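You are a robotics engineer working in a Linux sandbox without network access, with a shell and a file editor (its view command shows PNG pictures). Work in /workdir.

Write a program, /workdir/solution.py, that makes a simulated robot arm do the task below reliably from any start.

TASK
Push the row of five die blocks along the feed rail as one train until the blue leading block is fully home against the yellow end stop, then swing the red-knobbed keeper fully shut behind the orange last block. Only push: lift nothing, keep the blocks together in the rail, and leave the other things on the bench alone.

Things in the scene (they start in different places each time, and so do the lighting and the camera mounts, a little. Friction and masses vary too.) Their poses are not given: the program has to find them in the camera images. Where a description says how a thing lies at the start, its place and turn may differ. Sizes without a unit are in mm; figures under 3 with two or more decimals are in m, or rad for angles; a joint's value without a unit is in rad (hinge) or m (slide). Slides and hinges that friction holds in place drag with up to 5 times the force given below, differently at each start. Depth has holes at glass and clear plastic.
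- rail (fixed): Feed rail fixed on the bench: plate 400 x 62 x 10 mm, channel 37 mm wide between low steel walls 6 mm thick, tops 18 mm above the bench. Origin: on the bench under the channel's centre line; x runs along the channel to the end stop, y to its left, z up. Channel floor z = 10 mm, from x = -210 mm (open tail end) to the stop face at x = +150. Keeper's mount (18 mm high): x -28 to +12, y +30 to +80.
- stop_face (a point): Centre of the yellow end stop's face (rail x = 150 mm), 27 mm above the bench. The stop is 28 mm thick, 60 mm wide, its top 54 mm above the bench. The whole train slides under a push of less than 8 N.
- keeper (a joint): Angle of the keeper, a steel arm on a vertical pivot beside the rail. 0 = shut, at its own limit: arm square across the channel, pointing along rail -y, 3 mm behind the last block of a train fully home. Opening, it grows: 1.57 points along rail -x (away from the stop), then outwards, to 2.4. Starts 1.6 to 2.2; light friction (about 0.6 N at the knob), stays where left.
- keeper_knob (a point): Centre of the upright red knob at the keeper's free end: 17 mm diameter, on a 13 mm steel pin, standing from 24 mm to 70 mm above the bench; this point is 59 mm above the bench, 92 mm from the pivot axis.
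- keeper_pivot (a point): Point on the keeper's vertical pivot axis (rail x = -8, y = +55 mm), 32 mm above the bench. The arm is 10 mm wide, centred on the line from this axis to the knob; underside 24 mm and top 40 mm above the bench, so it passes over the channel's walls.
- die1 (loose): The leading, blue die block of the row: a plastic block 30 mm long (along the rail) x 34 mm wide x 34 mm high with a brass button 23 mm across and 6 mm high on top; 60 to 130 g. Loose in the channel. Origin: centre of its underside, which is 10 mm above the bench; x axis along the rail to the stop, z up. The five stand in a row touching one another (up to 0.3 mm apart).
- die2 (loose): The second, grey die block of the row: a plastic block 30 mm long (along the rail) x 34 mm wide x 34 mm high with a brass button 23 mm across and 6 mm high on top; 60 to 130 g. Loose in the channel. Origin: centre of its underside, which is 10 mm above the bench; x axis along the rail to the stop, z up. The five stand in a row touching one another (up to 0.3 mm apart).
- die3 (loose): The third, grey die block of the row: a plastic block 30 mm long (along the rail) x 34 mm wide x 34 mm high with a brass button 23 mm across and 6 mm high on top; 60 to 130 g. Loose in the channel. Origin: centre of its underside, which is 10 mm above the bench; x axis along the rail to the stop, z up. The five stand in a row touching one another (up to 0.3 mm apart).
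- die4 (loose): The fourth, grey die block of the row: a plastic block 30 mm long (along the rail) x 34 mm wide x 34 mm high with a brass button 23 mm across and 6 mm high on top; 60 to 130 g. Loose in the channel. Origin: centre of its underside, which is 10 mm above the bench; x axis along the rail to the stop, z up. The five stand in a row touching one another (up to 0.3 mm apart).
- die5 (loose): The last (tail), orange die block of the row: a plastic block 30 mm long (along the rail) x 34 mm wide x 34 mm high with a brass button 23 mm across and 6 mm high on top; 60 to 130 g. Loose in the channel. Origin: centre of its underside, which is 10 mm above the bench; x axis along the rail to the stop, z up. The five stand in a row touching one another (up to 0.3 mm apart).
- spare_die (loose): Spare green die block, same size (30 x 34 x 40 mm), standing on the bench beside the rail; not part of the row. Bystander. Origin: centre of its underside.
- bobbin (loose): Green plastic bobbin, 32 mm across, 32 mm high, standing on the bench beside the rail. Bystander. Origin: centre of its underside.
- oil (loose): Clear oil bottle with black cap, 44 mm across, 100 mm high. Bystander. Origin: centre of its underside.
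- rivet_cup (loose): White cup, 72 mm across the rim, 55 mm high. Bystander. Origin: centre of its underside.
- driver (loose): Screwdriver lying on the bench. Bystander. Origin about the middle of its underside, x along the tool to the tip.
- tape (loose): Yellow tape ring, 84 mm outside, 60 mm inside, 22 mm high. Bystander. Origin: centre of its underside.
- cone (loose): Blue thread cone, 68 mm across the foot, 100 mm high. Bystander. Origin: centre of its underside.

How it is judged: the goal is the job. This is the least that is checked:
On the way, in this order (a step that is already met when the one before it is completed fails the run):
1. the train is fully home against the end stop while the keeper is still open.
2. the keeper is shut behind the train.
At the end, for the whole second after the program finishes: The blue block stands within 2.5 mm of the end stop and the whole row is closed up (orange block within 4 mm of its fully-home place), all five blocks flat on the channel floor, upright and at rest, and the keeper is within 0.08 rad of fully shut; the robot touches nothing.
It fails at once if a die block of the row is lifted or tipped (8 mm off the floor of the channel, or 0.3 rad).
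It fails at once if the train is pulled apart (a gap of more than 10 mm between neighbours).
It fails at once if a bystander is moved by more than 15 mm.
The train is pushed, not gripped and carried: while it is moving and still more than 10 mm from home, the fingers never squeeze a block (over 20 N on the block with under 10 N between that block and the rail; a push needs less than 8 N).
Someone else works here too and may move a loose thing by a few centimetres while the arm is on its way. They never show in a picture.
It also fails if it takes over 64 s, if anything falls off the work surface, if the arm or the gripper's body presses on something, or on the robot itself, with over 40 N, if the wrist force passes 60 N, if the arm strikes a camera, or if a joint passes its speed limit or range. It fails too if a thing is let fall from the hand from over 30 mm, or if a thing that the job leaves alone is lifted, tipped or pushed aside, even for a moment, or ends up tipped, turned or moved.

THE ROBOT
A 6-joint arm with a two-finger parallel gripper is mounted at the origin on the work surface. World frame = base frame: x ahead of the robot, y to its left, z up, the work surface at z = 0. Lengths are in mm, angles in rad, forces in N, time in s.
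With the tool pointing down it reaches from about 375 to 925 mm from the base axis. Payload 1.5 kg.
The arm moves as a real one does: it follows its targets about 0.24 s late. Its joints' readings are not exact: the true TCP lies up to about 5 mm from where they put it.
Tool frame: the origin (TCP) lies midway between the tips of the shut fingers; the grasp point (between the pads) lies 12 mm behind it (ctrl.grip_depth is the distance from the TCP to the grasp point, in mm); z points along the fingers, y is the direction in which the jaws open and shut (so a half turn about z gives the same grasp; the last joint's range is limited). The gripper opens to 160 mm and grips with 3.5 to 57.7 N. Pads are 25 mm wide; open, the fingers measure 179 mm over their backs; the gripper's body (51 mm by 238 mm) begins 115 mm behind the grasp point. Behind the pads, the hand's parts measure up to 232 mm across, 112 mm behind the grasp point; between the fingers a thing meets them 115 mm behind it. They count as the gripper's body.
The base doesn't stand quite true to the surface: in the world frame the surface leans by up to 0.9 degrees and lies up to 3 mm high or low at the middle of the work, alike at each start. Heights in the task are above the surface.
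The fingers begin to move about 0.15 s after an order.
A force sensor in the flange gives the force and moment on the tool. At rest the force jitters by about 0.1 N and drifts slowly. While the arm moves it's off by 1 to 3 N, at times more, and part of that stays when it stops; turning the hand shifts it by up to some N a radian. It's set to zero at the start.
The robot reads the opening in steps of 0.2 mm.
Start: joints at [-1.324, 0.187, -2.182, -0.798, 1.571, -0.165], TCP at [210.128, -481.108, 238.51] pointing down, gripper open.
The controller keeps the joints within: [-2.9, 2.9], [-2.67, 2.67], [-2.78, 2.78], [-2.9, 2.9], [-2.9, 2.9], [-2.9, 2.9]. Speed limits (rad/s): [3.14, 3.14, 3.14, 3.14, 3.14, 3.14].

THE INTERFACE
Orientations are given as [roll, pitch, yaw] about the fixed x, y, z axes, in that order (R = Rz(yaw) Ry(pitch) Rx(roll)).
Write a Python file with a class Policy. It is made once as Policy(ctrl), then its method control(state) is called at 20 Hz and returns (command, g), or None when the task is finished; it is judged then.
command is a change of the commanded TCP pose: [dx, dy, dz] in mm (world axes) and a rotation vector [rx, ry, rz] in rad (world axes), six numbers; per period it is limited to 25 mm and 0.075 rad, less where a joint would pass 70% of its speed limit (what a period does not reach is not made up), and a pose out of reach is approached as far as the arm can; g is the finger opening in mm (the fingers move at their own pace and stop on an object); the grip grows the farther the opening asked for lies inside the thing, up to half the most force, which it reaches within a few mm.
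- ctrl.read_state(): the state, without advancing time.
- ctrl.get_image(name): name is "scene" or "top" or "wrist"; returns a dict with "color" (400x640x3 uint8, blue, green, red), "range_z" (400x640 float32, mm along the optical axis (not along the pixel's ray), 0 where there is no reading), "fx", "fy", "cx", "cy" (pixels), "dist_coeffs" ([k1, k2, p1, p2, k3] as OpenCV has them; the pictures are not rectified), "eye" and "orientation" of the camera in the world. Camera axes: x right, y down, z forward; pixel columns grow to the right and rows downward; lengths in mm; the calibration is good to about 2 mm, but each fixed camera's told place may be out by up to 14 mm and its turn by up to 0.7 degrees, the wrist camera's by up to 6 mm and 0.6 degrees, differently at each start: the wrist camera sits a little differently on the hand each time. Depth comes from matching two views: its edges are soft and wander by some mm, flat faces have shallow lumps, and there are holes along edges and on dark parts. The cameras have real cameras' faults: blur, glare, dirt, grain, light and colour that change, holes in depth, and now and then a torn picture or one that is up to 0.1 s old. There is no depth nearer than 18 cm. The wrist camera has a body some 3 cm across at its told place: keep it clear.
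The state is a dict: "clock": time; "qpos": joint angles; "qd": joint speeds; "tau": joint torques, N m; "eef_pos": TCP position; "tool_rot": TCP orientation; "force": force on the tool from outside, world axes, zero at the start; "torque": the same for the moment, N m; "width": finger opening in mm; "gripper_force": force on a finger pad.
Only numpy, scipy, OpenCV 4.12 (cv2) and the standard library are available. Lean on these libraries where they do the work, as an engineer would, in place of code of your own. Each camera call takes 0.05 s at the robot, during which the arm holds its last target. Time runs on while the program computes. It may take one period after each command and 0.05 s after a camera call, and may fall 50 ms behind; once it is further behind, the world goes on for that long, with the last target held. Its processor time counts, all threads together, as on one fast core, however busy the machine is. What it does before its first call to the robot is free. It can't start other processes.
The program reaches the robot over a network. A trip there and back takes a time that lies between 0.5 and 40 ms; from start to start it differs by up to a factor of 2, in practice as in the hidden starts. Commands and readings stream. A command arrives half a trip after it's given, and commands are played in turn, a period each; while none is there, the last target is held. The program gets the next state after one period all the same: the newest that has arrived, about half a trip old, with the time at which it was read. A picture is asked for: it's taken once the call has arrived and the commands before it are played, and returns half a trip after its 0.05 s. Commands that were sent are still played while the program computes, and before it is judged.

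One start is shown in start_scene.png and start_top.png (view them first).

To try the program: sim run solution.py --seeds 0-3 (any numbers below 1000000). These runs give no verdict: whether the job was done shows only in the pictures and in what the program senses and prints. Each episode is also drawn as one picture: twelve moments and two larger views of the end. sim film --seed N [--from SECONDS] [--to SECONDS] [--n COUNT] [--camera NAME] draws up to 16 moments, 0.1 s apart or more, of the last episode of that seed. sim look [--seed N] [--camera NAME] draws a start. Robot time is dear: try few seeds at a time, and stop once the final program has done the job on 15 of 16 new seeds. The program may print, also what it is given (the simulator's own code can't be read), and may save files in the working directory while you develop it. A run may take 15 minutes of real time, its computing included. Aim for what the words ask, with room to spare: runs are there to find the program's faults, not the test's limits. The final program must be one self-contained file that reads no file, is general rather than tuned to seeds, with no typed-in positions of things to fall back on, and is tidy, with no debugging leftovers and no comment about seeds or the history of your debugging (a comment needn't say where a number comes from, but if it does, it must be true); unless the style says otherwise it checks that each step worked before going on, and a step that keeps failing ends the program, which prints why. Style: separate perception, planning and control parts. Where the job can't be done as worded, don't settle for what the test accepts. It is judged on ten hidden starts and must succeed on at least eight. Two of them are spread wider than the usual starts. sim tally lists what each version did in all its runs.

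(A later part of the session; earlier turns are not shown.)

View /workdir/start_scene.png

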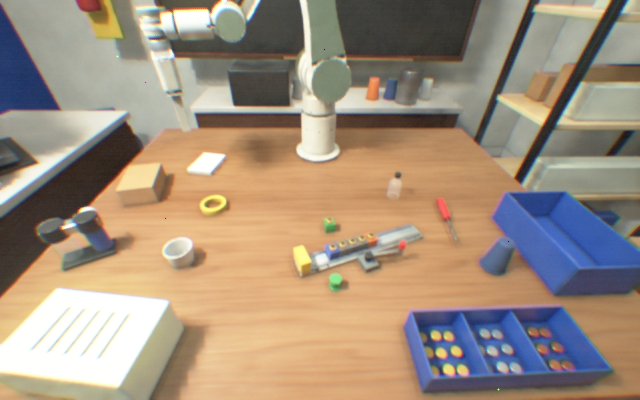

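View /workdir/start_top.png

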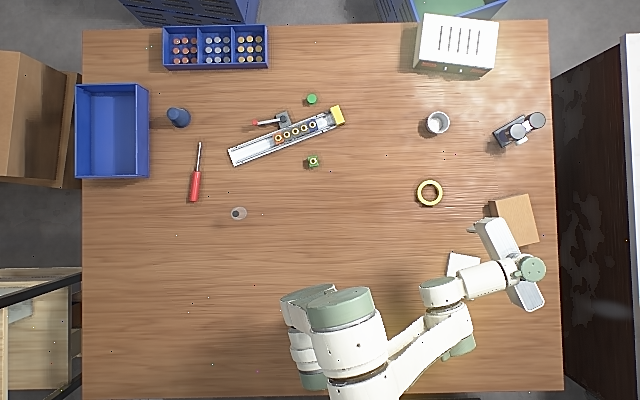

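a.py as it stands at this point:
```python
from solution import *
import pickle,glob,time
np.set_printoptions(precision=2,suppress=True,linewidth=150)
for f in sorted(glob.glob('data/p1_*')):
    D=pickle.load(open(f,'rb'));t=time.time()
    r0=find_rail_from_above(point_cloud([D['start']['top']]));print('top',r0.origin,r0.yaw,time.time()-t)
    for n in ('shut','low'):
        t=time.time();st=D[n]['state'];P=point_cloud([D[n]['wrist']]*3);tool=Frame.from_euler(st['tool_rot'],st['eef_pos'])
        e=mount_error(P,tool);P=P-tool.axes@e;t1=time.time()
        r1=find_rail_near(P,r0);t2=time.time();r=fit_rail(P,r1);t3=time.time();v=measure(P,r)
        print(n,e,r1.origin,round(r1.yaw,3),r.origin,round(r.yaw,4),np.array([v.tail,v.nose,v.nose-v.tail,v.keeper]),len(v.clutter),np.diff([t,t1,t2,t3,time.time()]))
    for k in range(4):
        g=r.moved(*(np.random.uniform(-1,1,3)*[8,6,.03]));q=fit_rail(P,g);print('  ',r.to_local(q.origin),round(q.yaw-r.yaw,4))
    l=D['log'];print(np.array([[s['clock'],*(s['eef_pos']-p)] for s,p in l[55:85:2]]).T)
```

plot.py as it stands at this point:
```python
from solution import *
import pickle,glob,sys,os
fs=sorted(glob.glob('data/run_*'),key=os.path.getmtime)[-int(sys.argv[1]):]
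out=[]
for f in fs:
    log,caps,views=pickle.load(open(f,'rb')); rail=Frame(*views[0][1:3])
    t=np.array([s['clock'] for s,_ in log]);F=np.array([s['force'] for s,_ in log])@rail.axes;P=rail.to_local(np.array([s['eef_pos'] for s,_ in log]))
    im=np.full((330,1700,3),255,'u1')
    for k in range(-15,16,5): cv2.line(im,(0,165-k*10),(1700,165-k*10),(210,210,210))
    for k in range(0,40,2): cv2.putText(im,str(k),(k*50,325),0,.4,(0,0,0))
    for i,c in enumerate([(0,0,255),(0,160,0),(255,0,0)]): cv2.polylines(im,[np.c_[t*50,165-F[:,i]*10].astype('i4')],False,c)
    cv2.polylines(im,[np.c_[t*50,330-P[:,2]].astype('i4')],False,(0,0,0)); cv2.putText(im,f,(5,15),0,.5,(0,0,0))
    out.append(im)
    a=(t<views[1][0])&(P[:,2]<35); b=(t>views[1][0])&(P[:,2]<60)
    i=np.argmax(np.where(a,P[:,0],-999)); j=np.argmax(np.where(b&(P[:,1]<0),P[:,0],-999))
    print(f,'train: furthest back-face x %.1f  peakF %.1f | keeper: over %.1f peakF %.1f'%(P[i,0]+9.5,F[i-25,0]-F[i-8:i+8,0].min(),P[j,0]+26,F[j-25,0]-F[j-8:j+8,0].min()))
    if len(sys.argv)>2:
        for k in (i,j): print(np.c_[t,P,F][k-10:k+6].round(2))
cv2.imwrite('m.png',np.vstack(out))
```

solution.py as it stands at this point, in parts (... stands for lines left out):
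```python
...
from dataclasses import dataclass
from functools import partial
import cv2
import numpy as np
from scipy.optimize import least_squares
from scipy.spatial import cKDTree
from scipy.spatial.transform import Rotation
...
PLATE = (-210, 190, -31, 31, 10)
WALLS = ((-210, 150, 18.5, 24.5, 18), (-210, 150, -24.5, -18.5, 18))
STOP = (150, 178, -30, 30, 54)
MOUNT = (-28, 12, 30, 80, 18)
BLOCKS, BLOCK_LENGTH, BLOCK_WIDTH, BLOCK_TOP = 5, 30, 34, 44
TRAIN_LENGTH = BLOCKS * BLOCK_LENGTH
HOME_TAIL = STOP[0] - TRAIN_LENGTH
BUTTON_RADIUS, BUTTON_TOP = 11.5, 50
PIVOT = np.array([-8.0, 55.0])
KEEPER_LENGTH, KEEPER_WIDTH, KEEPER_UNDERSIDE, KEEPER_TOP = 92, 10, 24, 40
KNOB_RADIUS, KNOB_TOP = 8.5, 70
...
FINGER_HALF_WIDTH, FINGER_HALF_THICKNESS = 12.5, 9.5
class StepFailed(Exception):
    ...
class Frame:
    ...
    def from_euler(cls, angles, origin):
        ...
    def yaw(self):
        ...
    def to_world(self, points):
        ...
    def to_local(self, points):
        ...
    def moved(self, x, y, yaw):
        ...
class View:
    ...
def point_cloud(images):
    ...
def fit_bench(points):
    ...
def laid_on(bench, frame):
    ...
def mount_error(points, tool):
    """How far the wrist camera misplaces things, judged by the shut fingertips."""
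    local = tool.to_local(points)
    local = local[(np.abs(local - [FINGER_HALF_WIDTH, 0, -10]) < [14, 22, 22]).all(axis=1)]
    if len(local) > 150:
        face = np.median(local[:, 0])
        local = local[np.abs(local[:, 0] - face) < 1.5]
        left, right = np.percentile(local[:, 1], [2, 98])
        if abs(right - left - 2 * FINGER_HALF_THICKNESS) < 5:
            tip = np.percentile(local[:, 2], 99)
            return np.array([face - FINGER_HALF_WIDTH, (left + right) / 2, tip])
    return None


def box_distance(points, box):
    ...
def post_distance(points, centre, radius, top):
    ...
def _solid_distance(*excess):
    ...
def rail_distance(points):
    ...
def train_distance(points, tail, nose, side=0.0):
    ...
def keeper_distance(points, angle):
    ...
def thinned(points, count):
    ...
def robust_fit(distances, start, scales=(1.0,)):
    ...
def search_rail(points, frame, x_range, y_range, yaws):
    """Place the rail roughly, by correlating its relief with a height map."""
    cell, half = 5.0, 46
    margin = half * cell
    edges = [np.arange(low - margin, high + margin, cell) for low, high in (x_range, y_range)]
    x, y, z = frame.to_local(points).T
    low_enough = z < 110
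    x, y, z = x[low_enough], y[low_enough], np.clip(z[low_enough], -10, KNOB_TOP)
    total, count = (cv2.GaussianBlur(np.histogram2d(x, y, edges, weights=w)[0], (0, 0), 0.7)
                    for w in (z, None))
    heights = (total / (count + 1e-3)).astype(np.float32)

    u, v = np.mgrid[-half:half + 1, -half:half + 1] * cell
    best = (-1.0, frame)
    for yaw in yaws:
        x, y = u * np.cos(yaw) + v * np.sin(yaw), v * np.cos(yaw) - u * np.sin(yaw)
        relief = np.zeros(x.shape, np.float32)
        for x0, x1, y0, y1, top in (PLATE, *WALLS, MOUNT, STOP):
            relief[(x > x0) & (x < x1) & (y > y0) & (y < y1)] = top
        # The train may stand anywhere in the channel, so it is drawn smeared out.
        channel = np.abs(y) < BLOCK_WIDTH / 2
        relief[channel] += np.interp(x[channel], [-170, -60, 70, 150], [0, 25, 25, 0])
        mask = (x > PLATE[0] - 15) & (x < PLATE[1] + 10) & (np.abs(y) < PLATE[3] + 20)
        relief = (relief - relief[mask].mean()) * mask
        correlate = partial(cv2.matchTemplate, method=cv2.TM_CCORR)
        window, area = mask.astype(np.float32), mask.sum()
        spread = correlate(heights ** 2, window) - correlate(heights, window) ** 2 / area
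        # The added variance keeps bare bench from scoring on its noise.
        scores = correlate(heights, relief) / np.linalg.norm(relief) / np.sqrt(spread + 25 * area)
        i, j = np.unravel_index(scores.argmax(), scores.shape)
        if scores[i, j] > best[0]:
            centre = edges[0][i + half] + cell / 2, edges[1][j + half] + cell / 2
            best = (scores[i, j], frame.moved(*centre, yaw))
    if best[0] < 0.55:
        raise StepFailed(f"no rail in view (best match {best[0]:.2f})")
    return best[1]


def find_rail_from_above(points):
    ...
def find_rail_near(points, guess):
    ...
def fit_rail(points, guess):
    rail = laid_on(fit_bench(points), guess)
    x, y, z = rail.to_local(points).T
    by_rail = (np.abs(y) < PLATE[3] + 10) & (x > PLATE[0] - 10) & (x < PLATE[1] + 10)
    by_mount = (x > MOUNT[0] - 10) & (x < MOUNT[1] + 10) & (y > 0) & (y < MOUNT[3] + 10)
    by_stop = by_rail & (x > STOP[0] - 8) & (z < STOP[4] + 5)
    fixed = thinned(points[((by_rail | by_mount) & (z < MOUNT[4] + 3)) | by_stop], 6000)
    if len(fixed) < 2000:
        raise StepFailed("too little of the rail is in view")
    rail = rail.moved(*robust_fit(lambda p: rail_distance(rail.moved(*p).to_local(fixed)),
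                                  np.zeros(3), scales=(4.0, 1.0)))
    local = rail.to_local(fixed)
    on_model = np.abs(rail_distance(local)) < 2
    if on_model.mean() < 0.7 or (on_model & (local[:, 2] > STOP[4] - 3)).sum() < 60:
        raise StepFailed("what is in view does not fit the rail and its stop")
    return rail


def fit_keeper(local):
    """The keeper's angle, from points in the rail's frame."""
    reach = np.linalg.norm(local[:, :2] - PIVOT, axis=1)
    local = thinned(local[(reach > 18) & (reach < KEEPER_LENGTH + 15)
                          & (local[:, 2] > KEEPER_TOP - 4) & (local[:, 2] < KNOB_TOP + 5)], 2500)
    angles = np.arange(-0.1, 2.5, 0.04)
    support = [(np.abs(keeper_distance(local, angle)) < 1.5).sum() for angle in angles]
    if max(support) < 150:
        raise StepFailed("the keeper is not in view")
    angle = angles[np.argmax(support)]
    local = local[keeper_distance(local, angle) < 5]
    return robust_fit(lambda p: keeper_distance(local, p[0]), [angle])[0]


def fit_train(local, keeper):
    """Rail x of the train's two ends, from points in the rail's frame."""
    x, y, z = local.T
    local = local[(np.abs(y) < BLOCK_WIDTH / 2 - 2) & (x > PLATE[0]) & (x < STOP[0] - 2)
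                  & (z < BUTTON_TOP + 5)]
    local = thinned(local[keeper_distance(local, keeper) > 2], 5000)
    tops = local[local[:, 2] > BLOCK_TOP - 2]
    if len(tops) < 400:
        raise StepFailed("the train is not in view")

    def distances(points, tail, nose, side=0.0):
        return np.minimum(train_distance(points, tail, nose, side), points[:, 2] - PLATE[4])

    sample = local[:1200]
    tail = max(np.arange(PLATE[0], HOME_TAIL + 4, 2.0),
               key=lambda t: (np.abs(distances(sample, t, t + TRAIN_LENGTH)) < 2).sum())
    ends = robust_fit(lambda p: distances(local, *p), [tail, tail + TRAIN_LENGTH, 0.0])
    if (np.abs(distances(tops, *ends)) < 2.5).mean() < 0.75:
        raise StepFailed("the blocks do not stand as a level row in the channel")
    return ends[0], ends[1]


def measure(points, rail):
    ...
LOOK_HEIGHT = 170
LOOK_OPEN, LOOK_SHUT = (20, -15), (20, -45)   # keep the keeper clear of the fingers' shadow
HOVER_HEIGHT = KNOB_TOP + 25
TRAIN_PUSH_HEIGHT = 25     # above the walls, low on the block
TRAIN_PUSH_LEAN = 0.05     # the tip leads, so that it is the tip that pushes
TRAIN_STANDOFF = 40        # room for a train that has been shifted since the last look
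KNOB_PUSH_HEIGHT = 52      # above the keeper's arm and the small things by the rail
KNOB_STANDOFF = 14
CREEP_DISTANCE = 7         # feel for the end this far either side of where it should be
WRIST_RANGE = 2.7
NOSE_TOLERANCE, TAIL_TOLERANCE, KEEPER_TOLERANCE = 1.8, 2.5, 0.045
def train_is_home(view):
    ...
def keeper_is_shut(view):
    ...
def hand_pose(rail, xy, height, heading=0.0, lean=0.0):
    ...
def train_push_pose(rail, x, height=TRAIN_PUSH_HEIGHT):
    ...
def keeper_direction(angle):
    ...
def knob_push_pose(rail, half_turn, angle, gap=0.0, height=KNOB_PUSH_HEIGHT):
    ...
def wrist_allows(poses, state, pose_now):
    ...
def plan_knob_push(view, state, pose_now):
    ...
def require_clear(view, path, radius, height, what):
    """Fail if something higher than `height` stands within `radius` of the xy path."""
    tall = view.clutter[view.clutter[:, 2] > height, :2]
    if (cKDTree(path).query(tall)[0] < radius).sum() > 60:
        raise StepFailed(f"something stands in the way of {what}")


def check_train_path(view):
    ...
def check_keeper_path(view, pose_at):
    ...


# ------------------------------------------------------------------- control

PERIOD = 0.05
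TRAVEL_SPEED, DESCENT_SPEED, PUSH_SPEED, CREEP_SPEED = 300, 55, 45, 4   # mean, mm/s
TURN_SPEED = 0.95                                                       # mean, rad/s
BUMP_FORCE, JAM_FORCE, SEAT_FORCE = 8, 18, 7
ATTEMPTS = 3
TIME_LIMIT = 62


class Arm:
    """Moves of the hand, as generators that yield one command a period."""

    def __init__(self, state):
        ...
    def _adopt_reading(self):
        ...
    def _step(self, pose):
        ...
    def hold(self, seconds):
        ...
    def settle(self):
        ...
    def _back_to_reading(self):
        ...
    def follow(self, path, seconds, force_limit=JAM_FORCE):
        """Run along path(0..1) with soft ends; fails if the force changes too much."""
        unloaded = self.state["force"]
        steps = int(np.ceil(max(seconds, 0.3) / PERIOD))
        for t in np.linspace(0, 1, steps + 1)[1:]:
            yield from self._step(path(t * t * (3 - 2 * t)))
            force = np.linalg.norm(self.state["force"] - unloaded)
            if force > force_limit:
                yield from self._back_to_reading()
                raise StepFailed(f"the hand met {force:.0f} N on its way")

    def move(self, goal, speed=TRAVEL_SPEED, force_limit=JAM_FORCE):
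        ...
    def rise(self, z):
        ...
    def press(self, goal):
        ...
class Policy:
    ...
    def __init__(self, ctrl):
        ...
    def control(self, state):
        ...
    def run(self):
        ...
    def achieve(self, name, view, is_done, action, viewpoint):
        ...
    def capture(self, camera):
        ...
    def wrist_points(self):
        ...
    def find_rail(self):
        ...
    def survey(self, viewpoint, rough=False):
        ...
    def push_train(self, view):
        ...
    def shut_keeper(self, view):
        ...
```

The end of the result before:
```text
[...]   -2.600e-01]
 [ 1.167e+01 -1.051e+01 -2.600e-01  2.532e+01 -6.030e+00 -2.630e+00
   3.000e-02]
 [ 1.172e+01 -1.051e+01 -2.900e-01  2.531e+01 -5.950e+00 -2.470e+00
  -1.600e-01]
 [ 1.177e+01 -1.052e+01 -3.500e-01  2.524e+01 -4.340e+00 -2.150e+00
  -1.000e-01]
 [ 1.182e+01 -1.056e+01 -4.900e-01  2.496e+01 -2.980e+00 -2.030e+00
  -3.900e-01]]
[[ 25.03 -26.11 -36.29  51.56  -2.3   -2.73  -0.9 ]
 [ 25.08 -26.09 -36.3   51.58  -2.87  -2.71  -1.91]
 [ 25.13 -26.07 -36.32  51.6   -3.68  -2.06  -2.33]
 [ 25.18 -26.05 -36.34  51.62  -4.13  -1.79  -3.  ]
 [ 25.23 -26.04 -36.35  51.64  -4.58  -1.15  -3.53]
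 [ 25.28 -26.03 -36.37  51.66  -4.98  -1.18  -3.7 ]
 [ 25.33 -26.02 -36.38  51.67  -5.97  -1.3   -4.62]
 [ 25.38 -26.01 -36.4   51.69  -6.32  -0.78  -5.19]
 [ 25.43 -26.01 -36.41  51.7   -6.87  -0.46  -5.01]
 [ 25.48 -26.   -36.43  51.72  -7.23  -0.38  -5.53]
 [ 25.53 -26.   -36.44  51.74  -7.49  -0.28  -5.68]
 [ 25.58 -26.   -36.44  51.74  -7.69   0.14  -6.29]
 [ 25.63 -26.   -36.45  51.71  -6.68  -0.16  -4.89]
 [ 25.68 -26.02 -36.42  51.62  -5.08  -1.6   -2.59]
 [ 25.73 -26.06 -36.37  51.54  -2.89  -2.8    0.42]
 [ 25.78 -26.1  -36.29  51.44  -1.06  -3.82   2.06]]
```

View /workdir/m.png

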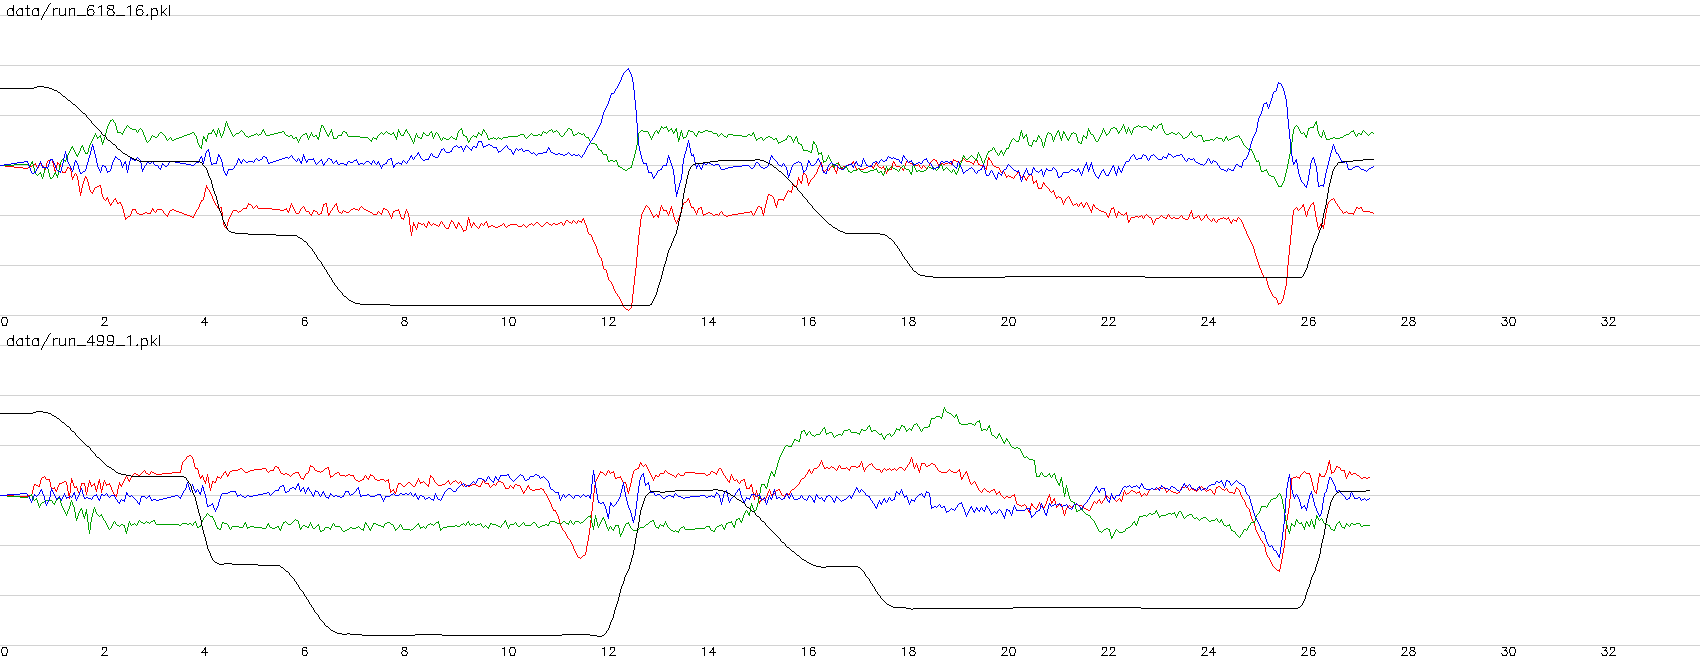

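```bash
cd /workdir; python3 - <<'E'
s=open('solution.py').read()
s=s.replace('''BUMP_FORCE, JAM_FORCE, SEAT_FORCE = 8, 18, 7
''','''BUMP_FORCE, JAM_FORCE, SEAT_FORCE = 8, 15, 6
FORCE_SHIFT_PER_RAD = 5    # turning the hand shifts the force sensor's zero
''')
s=s.replace('''        unloaded = self.state["force"]
        steps''','''        unloaded, yaw = self.state["force"], self.pose[3]
        steps''')
s=s.replace("if force > force_limit:","if force > force_limit + FORCE_SHIFT_PER_RAD * abs(self.pose[3] - yaw):")
open('solution.py','w').write(s)
E
cat solution.py dbg_tail.py > dbg.py; sim run dbg.py --seeds 2-7; python3 plot.py 6
```

View /workdir/m.png

```text
seed 2: ran (28.25 s, 0.81 s of it while the program computed)
  peaks (forces smoothed over 0.04 s; joint_speed as a share of its limit): {'wrist_N': 10.86, 'joint_speed': 0.47}
  printed:
      view t=3.0 [508.5 -39.7  -3.4] yaw -114.4 tail -76.0 nose 75.0 keeper 1.955 cam [-4.5 -0.7 -2.9]
      view t=13.4 [508.6 -39.4  -2.2] yaw -114.4 tail 0.4 nose 151.2 keeper 1.958 cam [-4.5 -0.4 -1.7]
    After pushing the train home: -1.2 mm from the stop, tail -0.4 mm from home, keeper at 1.958 rad
      view t=26.6 [508.6 -40.   -1.8] yaw -114.4 tail 0.6 nose 151.1 keeper -0.015 cam [-4.4 -0.6 -1.3]
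    After shutting the keeper: -1.1 mm from the stop, tail -0.6 mm from home, keeper at -0.015 rad
    Done: the train is home and the keeper is shut.
       data/run_508_-39.pkl q6 [-0.17  2.24]
seed 3: ran (28.45 s, 0.79 s of it while the program computed)
  peaks (forces smoothed over 0.04 s; joint_speed as a share of its limit): {'wrist_N': 12.07, 'joint_speed': 0.5}
  printed:
      view t=3.0 [ 608.4 -116.    -1. ] yaw -86.0 tail -93.9 nose 57.5 keeper 1.651 cam [ 0.2 -1.6 -4.9]
      view t=14.2 [ 608.2 -116.    -1.3] yaw -86.1 tail 0.5 nose 150.5 keeper 1.653 cam [ 0.2 -1.5 -5.2]
    After pushing the train home: -0.5 mm from the stop, tail -0.5 mm from home, keeper at 1.653 rad
      view t=26.8 [ 608.5 -116.3   -1.8] yaw -86.0 tail 0.3 nose 150.6 keeper -0.014 cam [ 0.1 -1.3 -5.5]
    After shutting the keeper: -0.6 mm from the stop, tail -0.3 mm from home, keeper at -0.014 rad
    Done: the train is home and the keeper is shut.
       data/run_608_-116.pkl q6 [-0.5   1.44]
seed 4: ran (28.94 s, 0.77 s of it while the program computed)
  peaks (forces smoothed over 0.04 s; joint_speed as a share of its limit): {'wrist_N': 9.81, 'joint_speed': 0.47}
  printed:
      view t=3.0 [473.7 -27.7  -4.4] yaw -114.4 tail -98.1 nose 53.4 keeper 1.955 cam [ 1.  -1.7  1.7]
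      view t=14.0 [473.7 -27.1  -3.7] yaw -114.5 tail 0.5 nose 150.8 keeper 1.960 cam [ 1.2 -1.7  2.2]
    After pushing the train home: -0.8 mm from the stop, tail -0.5 mm from home, keeper at 1.960 rad
      view t=27.3 [473.8 -27.3  -4.1] yaw -114.4 tail 0.3 nose 150.9 keeper -0.010 cam [ 1.1 -1.6  1.9]
    After shutting the keeper: -0.9 mm from the stop, tail -0.3 mm from home, keeper at -0.010 rad
    Done: the train is home and the keeper is shut.
       data/run_473_-27.pkl q6 [-0.17  2.25]
seed 5: ran (27.82 s, 0.74 s of it while the program computed)
  peaks (forces smoothed over 0.04 s; joint_speed as a share of its limit): {'wrist_N': 10.12, 'joint_speed': 0.48}
  printed:
      view t=3.1 [592.4 -49.6  -1.6] yaw -103.2 tail -96.5 nose 54.3 keeper 1.624 cam [ 4.3 -0.5 -1.1]
      view t=13.9 [592.5 -49.2  -1.4] yaw -103.3 tail 0.6 nose 150.8 keeper 1.629 cam [ 4.4 -0.2 -1.1]
    After pushing the train home: -0.8 mm from the stop, tail -0.6 mm from home, keeper at 1.629 rad
      view t=26.2 [592.3 -49.4  -1.7] yaw -103.3 tail 0.9 nose 150.6 keeper -0.007 cam [ 4.6 -0.1 -1.4]
    After shutting the keeper: -0.6 mm from the stop, tail -0.9 mm from home, keeper at -0.007 rad
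    Done: the train is home and the keeper is shut.
       data/run_592_-49.pkl q6 [-0.17  1.78]
seed 6: ran (29.76 s, 0.72 s of it while the program computed)
  peaks (forces smoothed over 0.04 s; joint_speed as a share of its limit): {'wrist_N': 8.76, 'joint_speed': 0.47}
  printed:
      view t=3.2 [571.3   8.6  -1.2] yaw -97.7 tail -82.4 nose 69.1 keeper 2.184 cam [-0.4  0.1 -6.1]
      view t=14.2 [571.3   9.   -0.8] yaw -97.8 tail 0.5 nose 151.2 keeper 2.191 cam [-0.4  0.2 -5.8]
    After pushing the train home: -1.2 mm from the stop, tail -0.5 mm from home, keeper at 2.191 rad
      view t=28.1 [571.2   8.8  -2.3] yaw -97.8 tail 0.5 nose 150.7 keeper -0.007 cam [-0.   0.4 -7.4]
    After shutting the keeper: -0.7 mm from the stop, tail -0.5 mm from home, keeper at -0.007 rad
    Done: the train is home and the keeper is shut.
       data/run_571_8.pkl q6 [-0.18  2.29]
seed 7: ran (27.57 s, 0.81 s of it while the program computed)
  peaks (forces smoothed over 0.04 s; joint_speed as a share of its limit): {'wrist_N': 9.75, 'joint_speed': 0.48}
  printed:
      view t=3.1 [530.7  -3.1  -2.2] yaw -106.1 tail -68.1 nose 83.8 keeper 1.773 cam [-0.5 -3.2 -3.4]
      view t=13.3 [530.8  -2.6  -2.6] yaw -106.1 tail 0.4 nose 150.9 keeper 1.779 cam [-0.4 -3.1 -3.9]
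    After pushing the train home: -0.9 mm from the stop, tail -0.4 mm from home, keeper at 1.779 rad
      view t=25.9 [530.8  -3.   -2.9] yaw -106.1 tail -0.1 nose 150.5 keeper 0.011 cam [-0.4 -3.1 -4. ]
    After shutting the keeper: -0.5 mm from the stop, tail 0.1 mm from home, keeper at 0.011 rad
    Done: the train is home and the keeper is shut.
       data/run_530_-2.pkl q6 [-0.17  2.02]
seed 2 drawn, picture: /workdir/pics/film_15_2.png
seed 3 drawn, picture: /workdir/pics/film_15_3.png
seed 4 drawn, picture: /workdir/pics/film_15_4.png
seed 5 drawn, picture: /workdir/pics/film_15_5.png
seed 6 drawn, picture: /workdir/pics/film_15_6.png
seed 7 drawn, picture: /workdir/pics/film_15_7.png
6 run
data/run_608_-116.pkl train: furthest back-face x -1.3  peakF 7.0 | keeper: over 0.2 peakF 7.4
data/run_508_-39.pkl train: furthest back-face x -3.0  peakF 7.2 | keeper: over -1.2 peakF 5.8
data/run_592_-49.pkl train: furthest back-face x -2.7  peakF 6.8 | keeper: over -1.0 peakF 6.7
data/run_473_-27.pkl train: furthest back-face x -2.4  peakF 6.7 | keeper: over -1.2 peakF 7.2
data/run_571_8.pkl train: furthest back-face x -1.9  peakF 6.5 | keeper: over -0.6 peakF 6.4
data/run_530_-2.pkl train: furthest back-face x -2.9  peakF 7.4 | keeper: over -1.6 peakF 6.4
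```

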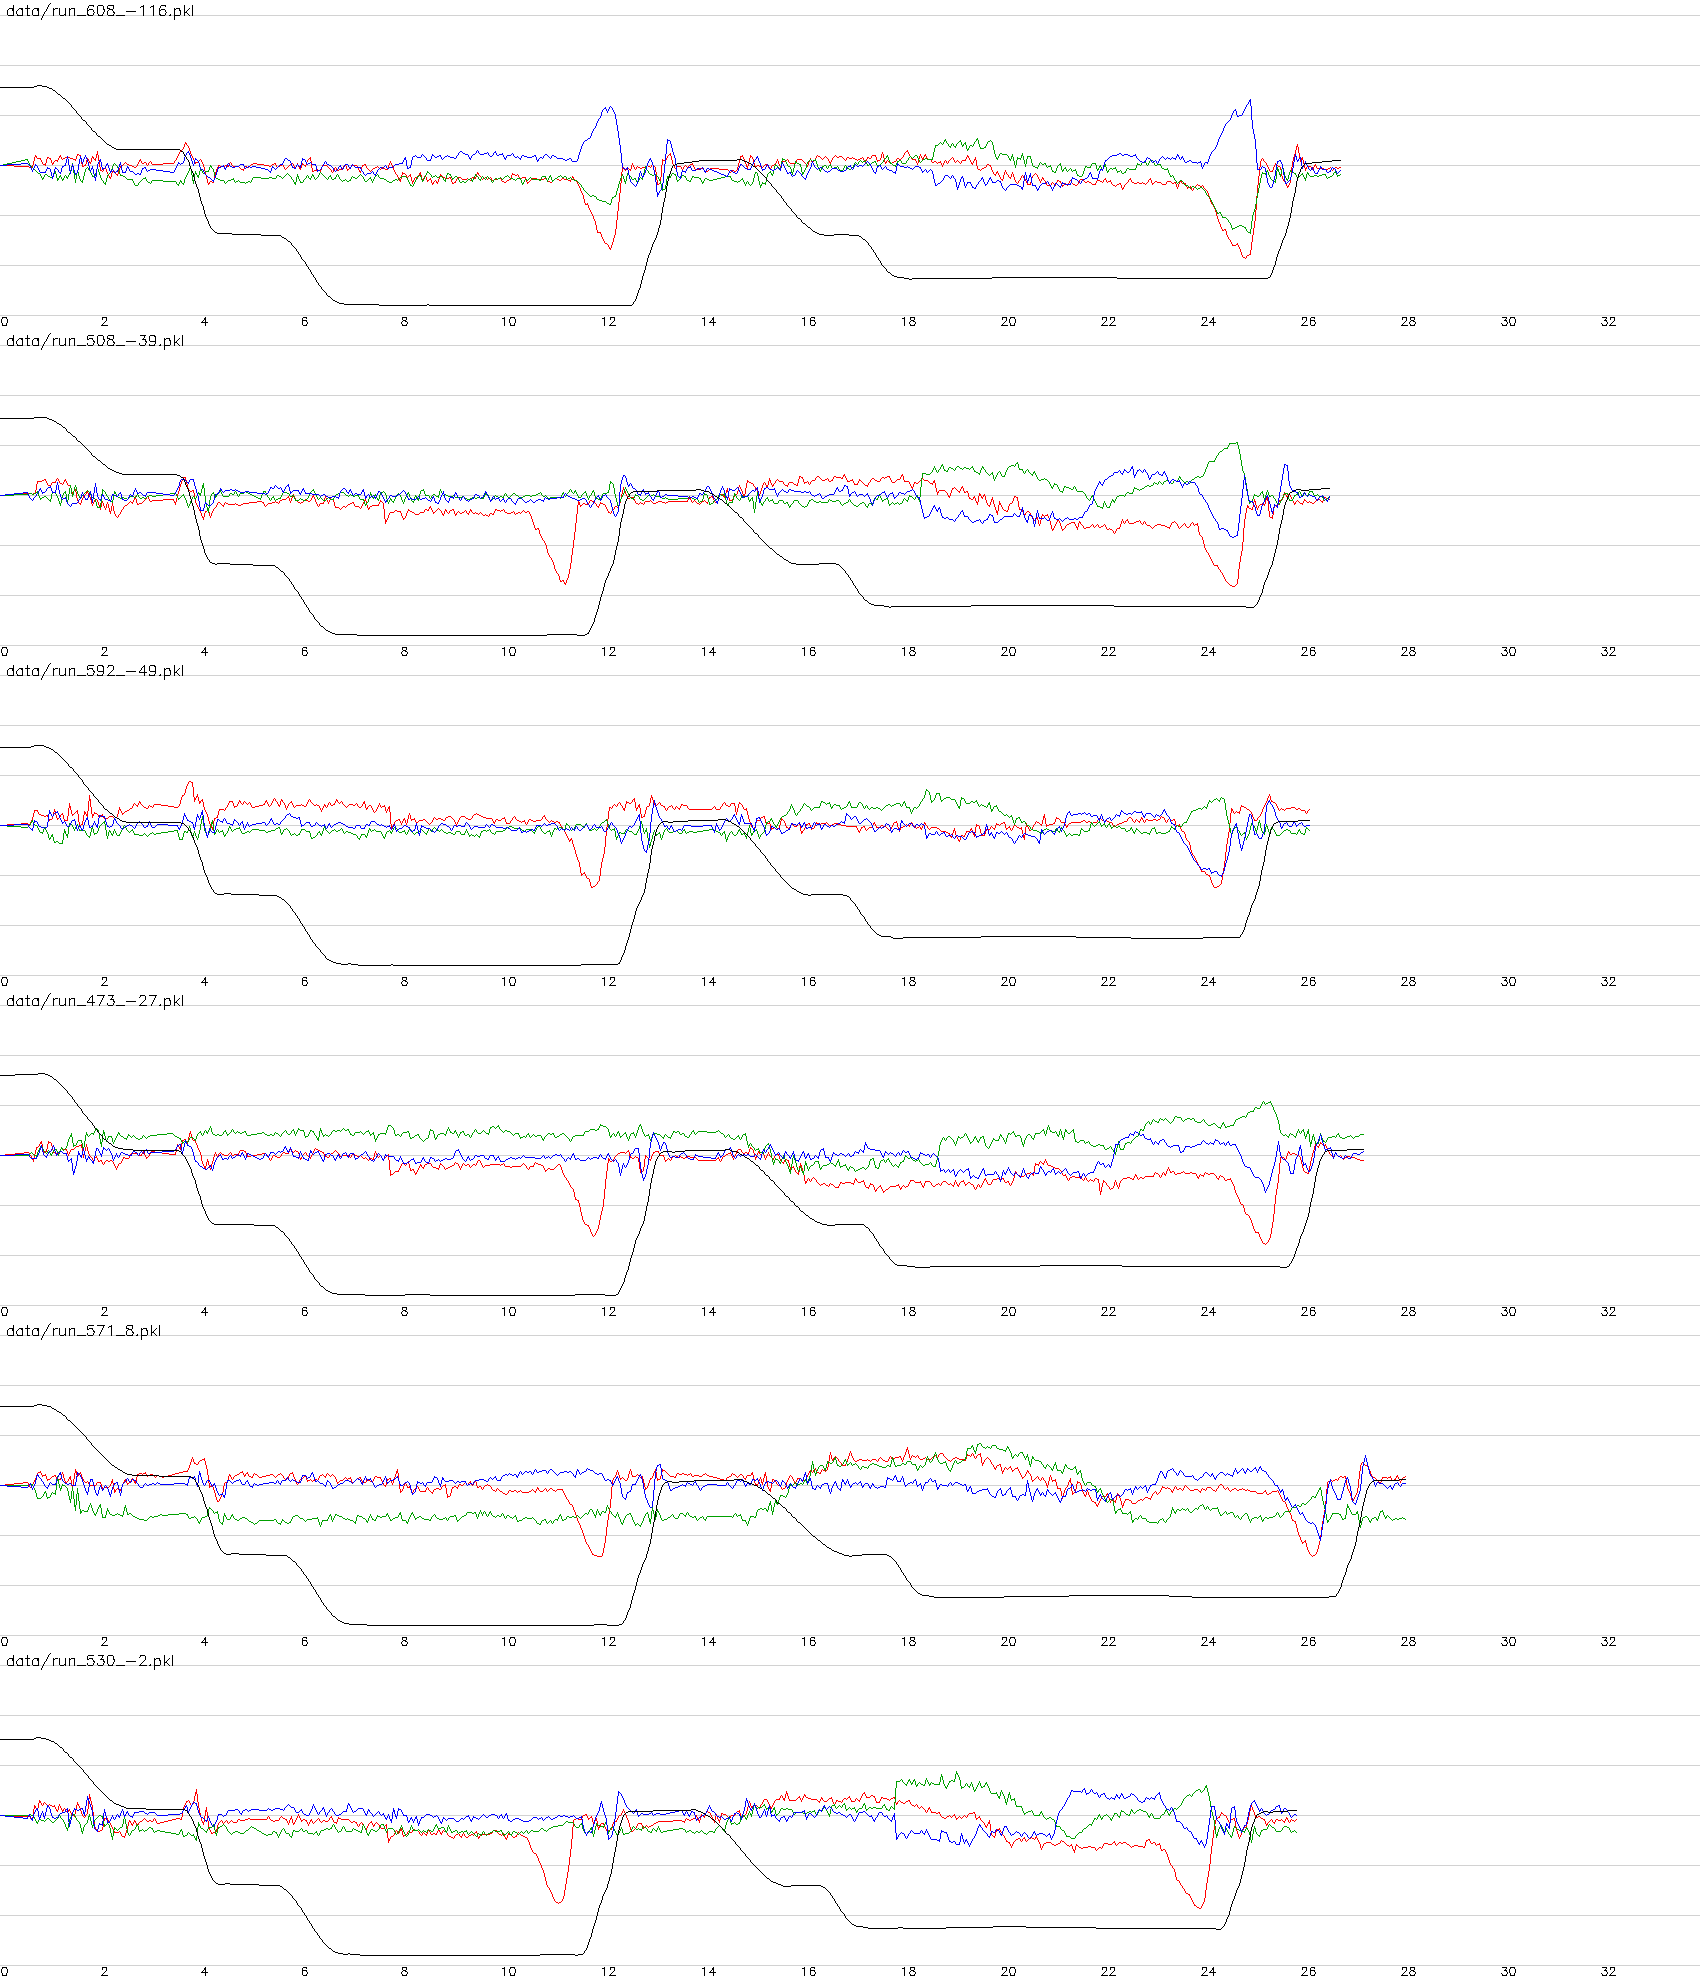

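```bash
cd /workdir; cat > a.py <<'E'
import re,pickle,glob,numpy as np,cv2
src=open('solution.py').read()
src=src.replace("    if best[0] < 0.55:","    Q.append(('ncc',best[0]))\n    if best[0] < 0.55:")
src=src.replace("    if on_model.mean() <","    Q.append(('railfit',on_model.mean()));Q.append(('stop',(on_model & (local[:, 2] > STOP[4] - 3)).sum()))\n    if on_model.mean() <")
src=src.replace("    if max(support) <","    Q.append(('keep',max(support)))\n    if max(support) <")
src=src.replace("    if (np.abs(distances(tops","    Q.append(('tops',len(tops)));Q.append(('trainfit',(np.abs(distances(tops, *ends)) < 2.5).mean()))\n    if (np.abs(distances(tops")
src=src.replace("    if (cKDTree","    Q.append(('block',(cKDTree(path).query(tall)[0] < radius).sum()))\n    if (cKDTree")
src=src.replace("        if abs(right - left","        Q.append(('fw',right-left));Q.append(('fn',len(local)))\n        if abs(right - left")
Q=[];exec(src)
np.set_printoptions(precision=2,suppress=True,linewidth=150)
rng=np.random.default_rng(1)
def spoil(ims):
    m=cv2.GaussianBlur(rng.normal(size=(400,640)).astype('f4'),(0,0),7); m=m>np.percentile(m,75)
    out=[dict(i) for i in ims]
    for i in out: i['range_z']=np.where(m,0,i['range_z']).astype('f4')
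    out[1]['range_z']=np.roll(out[1]['range_z'],15,1); return out
K=[]
for mode in (0,1):
  Q.clear()
  for f in sorted(glob.glob('data/run_*')):
    log,caps,views=pickle.load(open(f,'rb')); rail=Frame(*views[0][1:3]); res=[];cl=[]
    if not mode: K+=[np.r_[s['qpos'],s['eef_pos']] for s,p in log[40::10] if abs(p[4])<1e-6]
    for k,(cam,ims,st) in enumerate(caps):
      try:
        if mode and cam!='top': ims=spoil(ims)
        P=point_cloud(ims)
        if cam=='top': r=find_rail_from_above(P); res.append(rail.to_local(r.origin)[:2]);continue
        tool=Frame.from_euler(st['tool_rot'],st['eef_pos']);e=mount_error(P,tool)
        if e is None: print('no fingers');e=np.zeros(3)
        P=P-tool.axes@e
        if k==2: res.append(np.array(fit_train(rail.to_local(P),v.keeper))-[views[0][3],views[0][4]]);continue
        r=fit_rail(P,find_rail_near(P,r) if k==1 else r);v=measure(P,r)
        if k==1: check_train_path(v)
        if k==3: check_keeper_path(v,partial(knob_push_pose,r,0))
        w=views[{1:0,3:1,4:2}[k]]
        if mode: res.append(np.r_[np.linalg.norm(r.origin-w[2]),v.tail-w[3],v.nose-w[4],v.keeper-w[5]])
        else:
            c=v.clutter; cl.append([np.median(c[(c[:,0]>0)&(c[:,0]<170)&(s*c[:,1]>40)&(s*c[:,1]<150)][:,:2],axis=0) for s in (1,)])
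      except StepFailed as x: res.append(str(x))
    print(f,*res,np.ravel(cl))
  for n in dict(Q): a=[v for k,v in Q if k==n]; print(n,round(min(a),2),round(max(a),2))
K=np.array(K);q=K[:,:6];r=np.sqrt(K[:,6]**2+K[:,7]**2)
d=np.median(r*np.sin(np.arctan2(K[:,7],K[:,6])-q[:,0]));rr=np.sqrt(r*r-d*d)
A=lambda q2,q3:np.c_[np.sin(q2),np.cos(q2),np.sin(q2-q3),np.cos(q2-q3),np.ones_like(q2)]
cr,er=np.linalg.lstsq(A(q[:,1],q[:,2]),rr,rcond=None)[:2];cz,ez=np.linalg.lstsq(A(q[:,1],q[:,2]),K[:,8],rcond=None)[:2];print(d,cr,cz,er,ez)
q2=np.linspace(-.2,1.2,15);a=A(q2,np.full(15,-2.78));print(np.c_[np.hypot(a@cr,d),a@cz].T.round())
E
python3 a.py
```

```text
data/run_473_-27.pkl [ -4.58 -14.47] [-0.06 -0.29] [75.26 91.21 75.77 91.7  75.41 91.63]
data/run_499_1.pkl [-2.18  2.88] [-0.14  0.2 ] [105.01  98.14 104.96  98.11 104.76  98.52]
data/run_508_-39.pkl [-12.35   9.86] [-1.63 -1.89] [67.04 78.65 67.33 78.2  67.41 77.99]
data/run_530_-2.pkl [-0.98  1.35] [-0.68 -1.04] [95.34 90.25 95.83 90.16 95.66 90.24]
data/run_571_8.pkl [ 1.63 -3.74] [-0.06 -0.02] [90.44 93.72 90.85 94.1  90.26 93.67]
data/run_592_-49.pkl [-0.88 -5.4 ] [-1.64 -1.39] [61.21 98.29 61.3  98.42 61.38 95.41]
data/run_608_-116.pkl [11.39 -1.66] [-0.25  0.49] [109.32  85.41 109.42  86.07 109.19  85.28]
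data/run_618_16.pkl [-28.52   1.17] [-0.16 -0.12] [127.08  90.89 128.12  90.95 127.76  90.81]
ncc 0.79 0.82
fw 18.1 18.73
fn 706 870
railfit 0.96 0.99
stop 375 467
keep 366 723
tops 2265 2986
trainfit 0.81 1.0
block 0 0
data/run_473_-27.pkl [ -4.58 -14.47] something stands in the way of the train [-0.3  -0.65] [ 0.57  0.95 -0.28  0.01] [ 0.96  0.83 -0.06 -0.02] []
no fingers
no fingers
no fingers
data/run_499_1.pkl [-2.18  2.88] something stands in the way of the train [ 0.51 -0.77] [ 0.55  0.02  0.11 -0.01] [ 5.07  0.71 -0.26 -0.01] []
no fingers
no fingers
no fingers
data/run_508_-39.pkl [-12.35   9.86] something stands in the way of the train the blocks do not stand as a level row in the channel [ 4.69  0.62 -0.52 -0.  ] [ 4.75 -0.58  0.02  0.02] []
no fingers
data/run_530_-2.pkl [-0.98  1.35] [ 2.66 -3.05 -3.9   0.01] the blocks do not stand as a level row in the channel [ 1.76  0.12 -0.64  0.01] [ 0.39  0.08 -0.01 -0.  ] []
no fingers
no fingers
data/run_571_8.pkl [ 1.63 -3.74] [ 6.2  -0.26 -0.88 -0.  ] [-0.62 -0.39] [ 5.78  0.22 -0.46  0.  ] [ 1.65 -0.03 -0.78 -0.02] []
no fingers
data/run_592_-49.pkl [-0.88 -5.4 ] [ 3.15 -3.8  -3.42  0.02] [-1.9  -2.15] [ 3.2  -0.44 -0.45 -0.01] [ 0.61 -0.03 -0.07  0.01] []
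no fingers
data/run_608_-116.pkl [11.39 -1.66] [ 1.55 -1.13 -1.69  0.03] [-0.73  1.05] something stands in the way of the keeper [ 1.07  0.44 -1.55 -0.02] []
no fingers
data/run_618_16.pkl [-28.52   1.17] something stands in the way of the train [0.   0.37] [ 4.69 -7.07 -7.78  0.  ] [ 0.38  0.14 -0.15  0.  ] []
ncc 0.77 0.82
fw 17.99 25.59
fn 183 1064
railfit 0.94 0.97
stop 168 505
keep 235 704
tops 2077 3297
trainfit 0.45 0.99
block 0 831
86.33469743158443 [413.04  -8.9  333.08   0.86 219.21] [ -6.79 411.86  -0.59 334.79  76.34] [253.95] [135.95]
[[317. 328. 339. 348. 356. 363. 368. 373. 376. 377. 377. 376. 373. 369. 363.]
 [198. 187. 175. 162. 148. 134. 119. 103.  87.  71.  56.  40.  25.  10.  -4.]]
```

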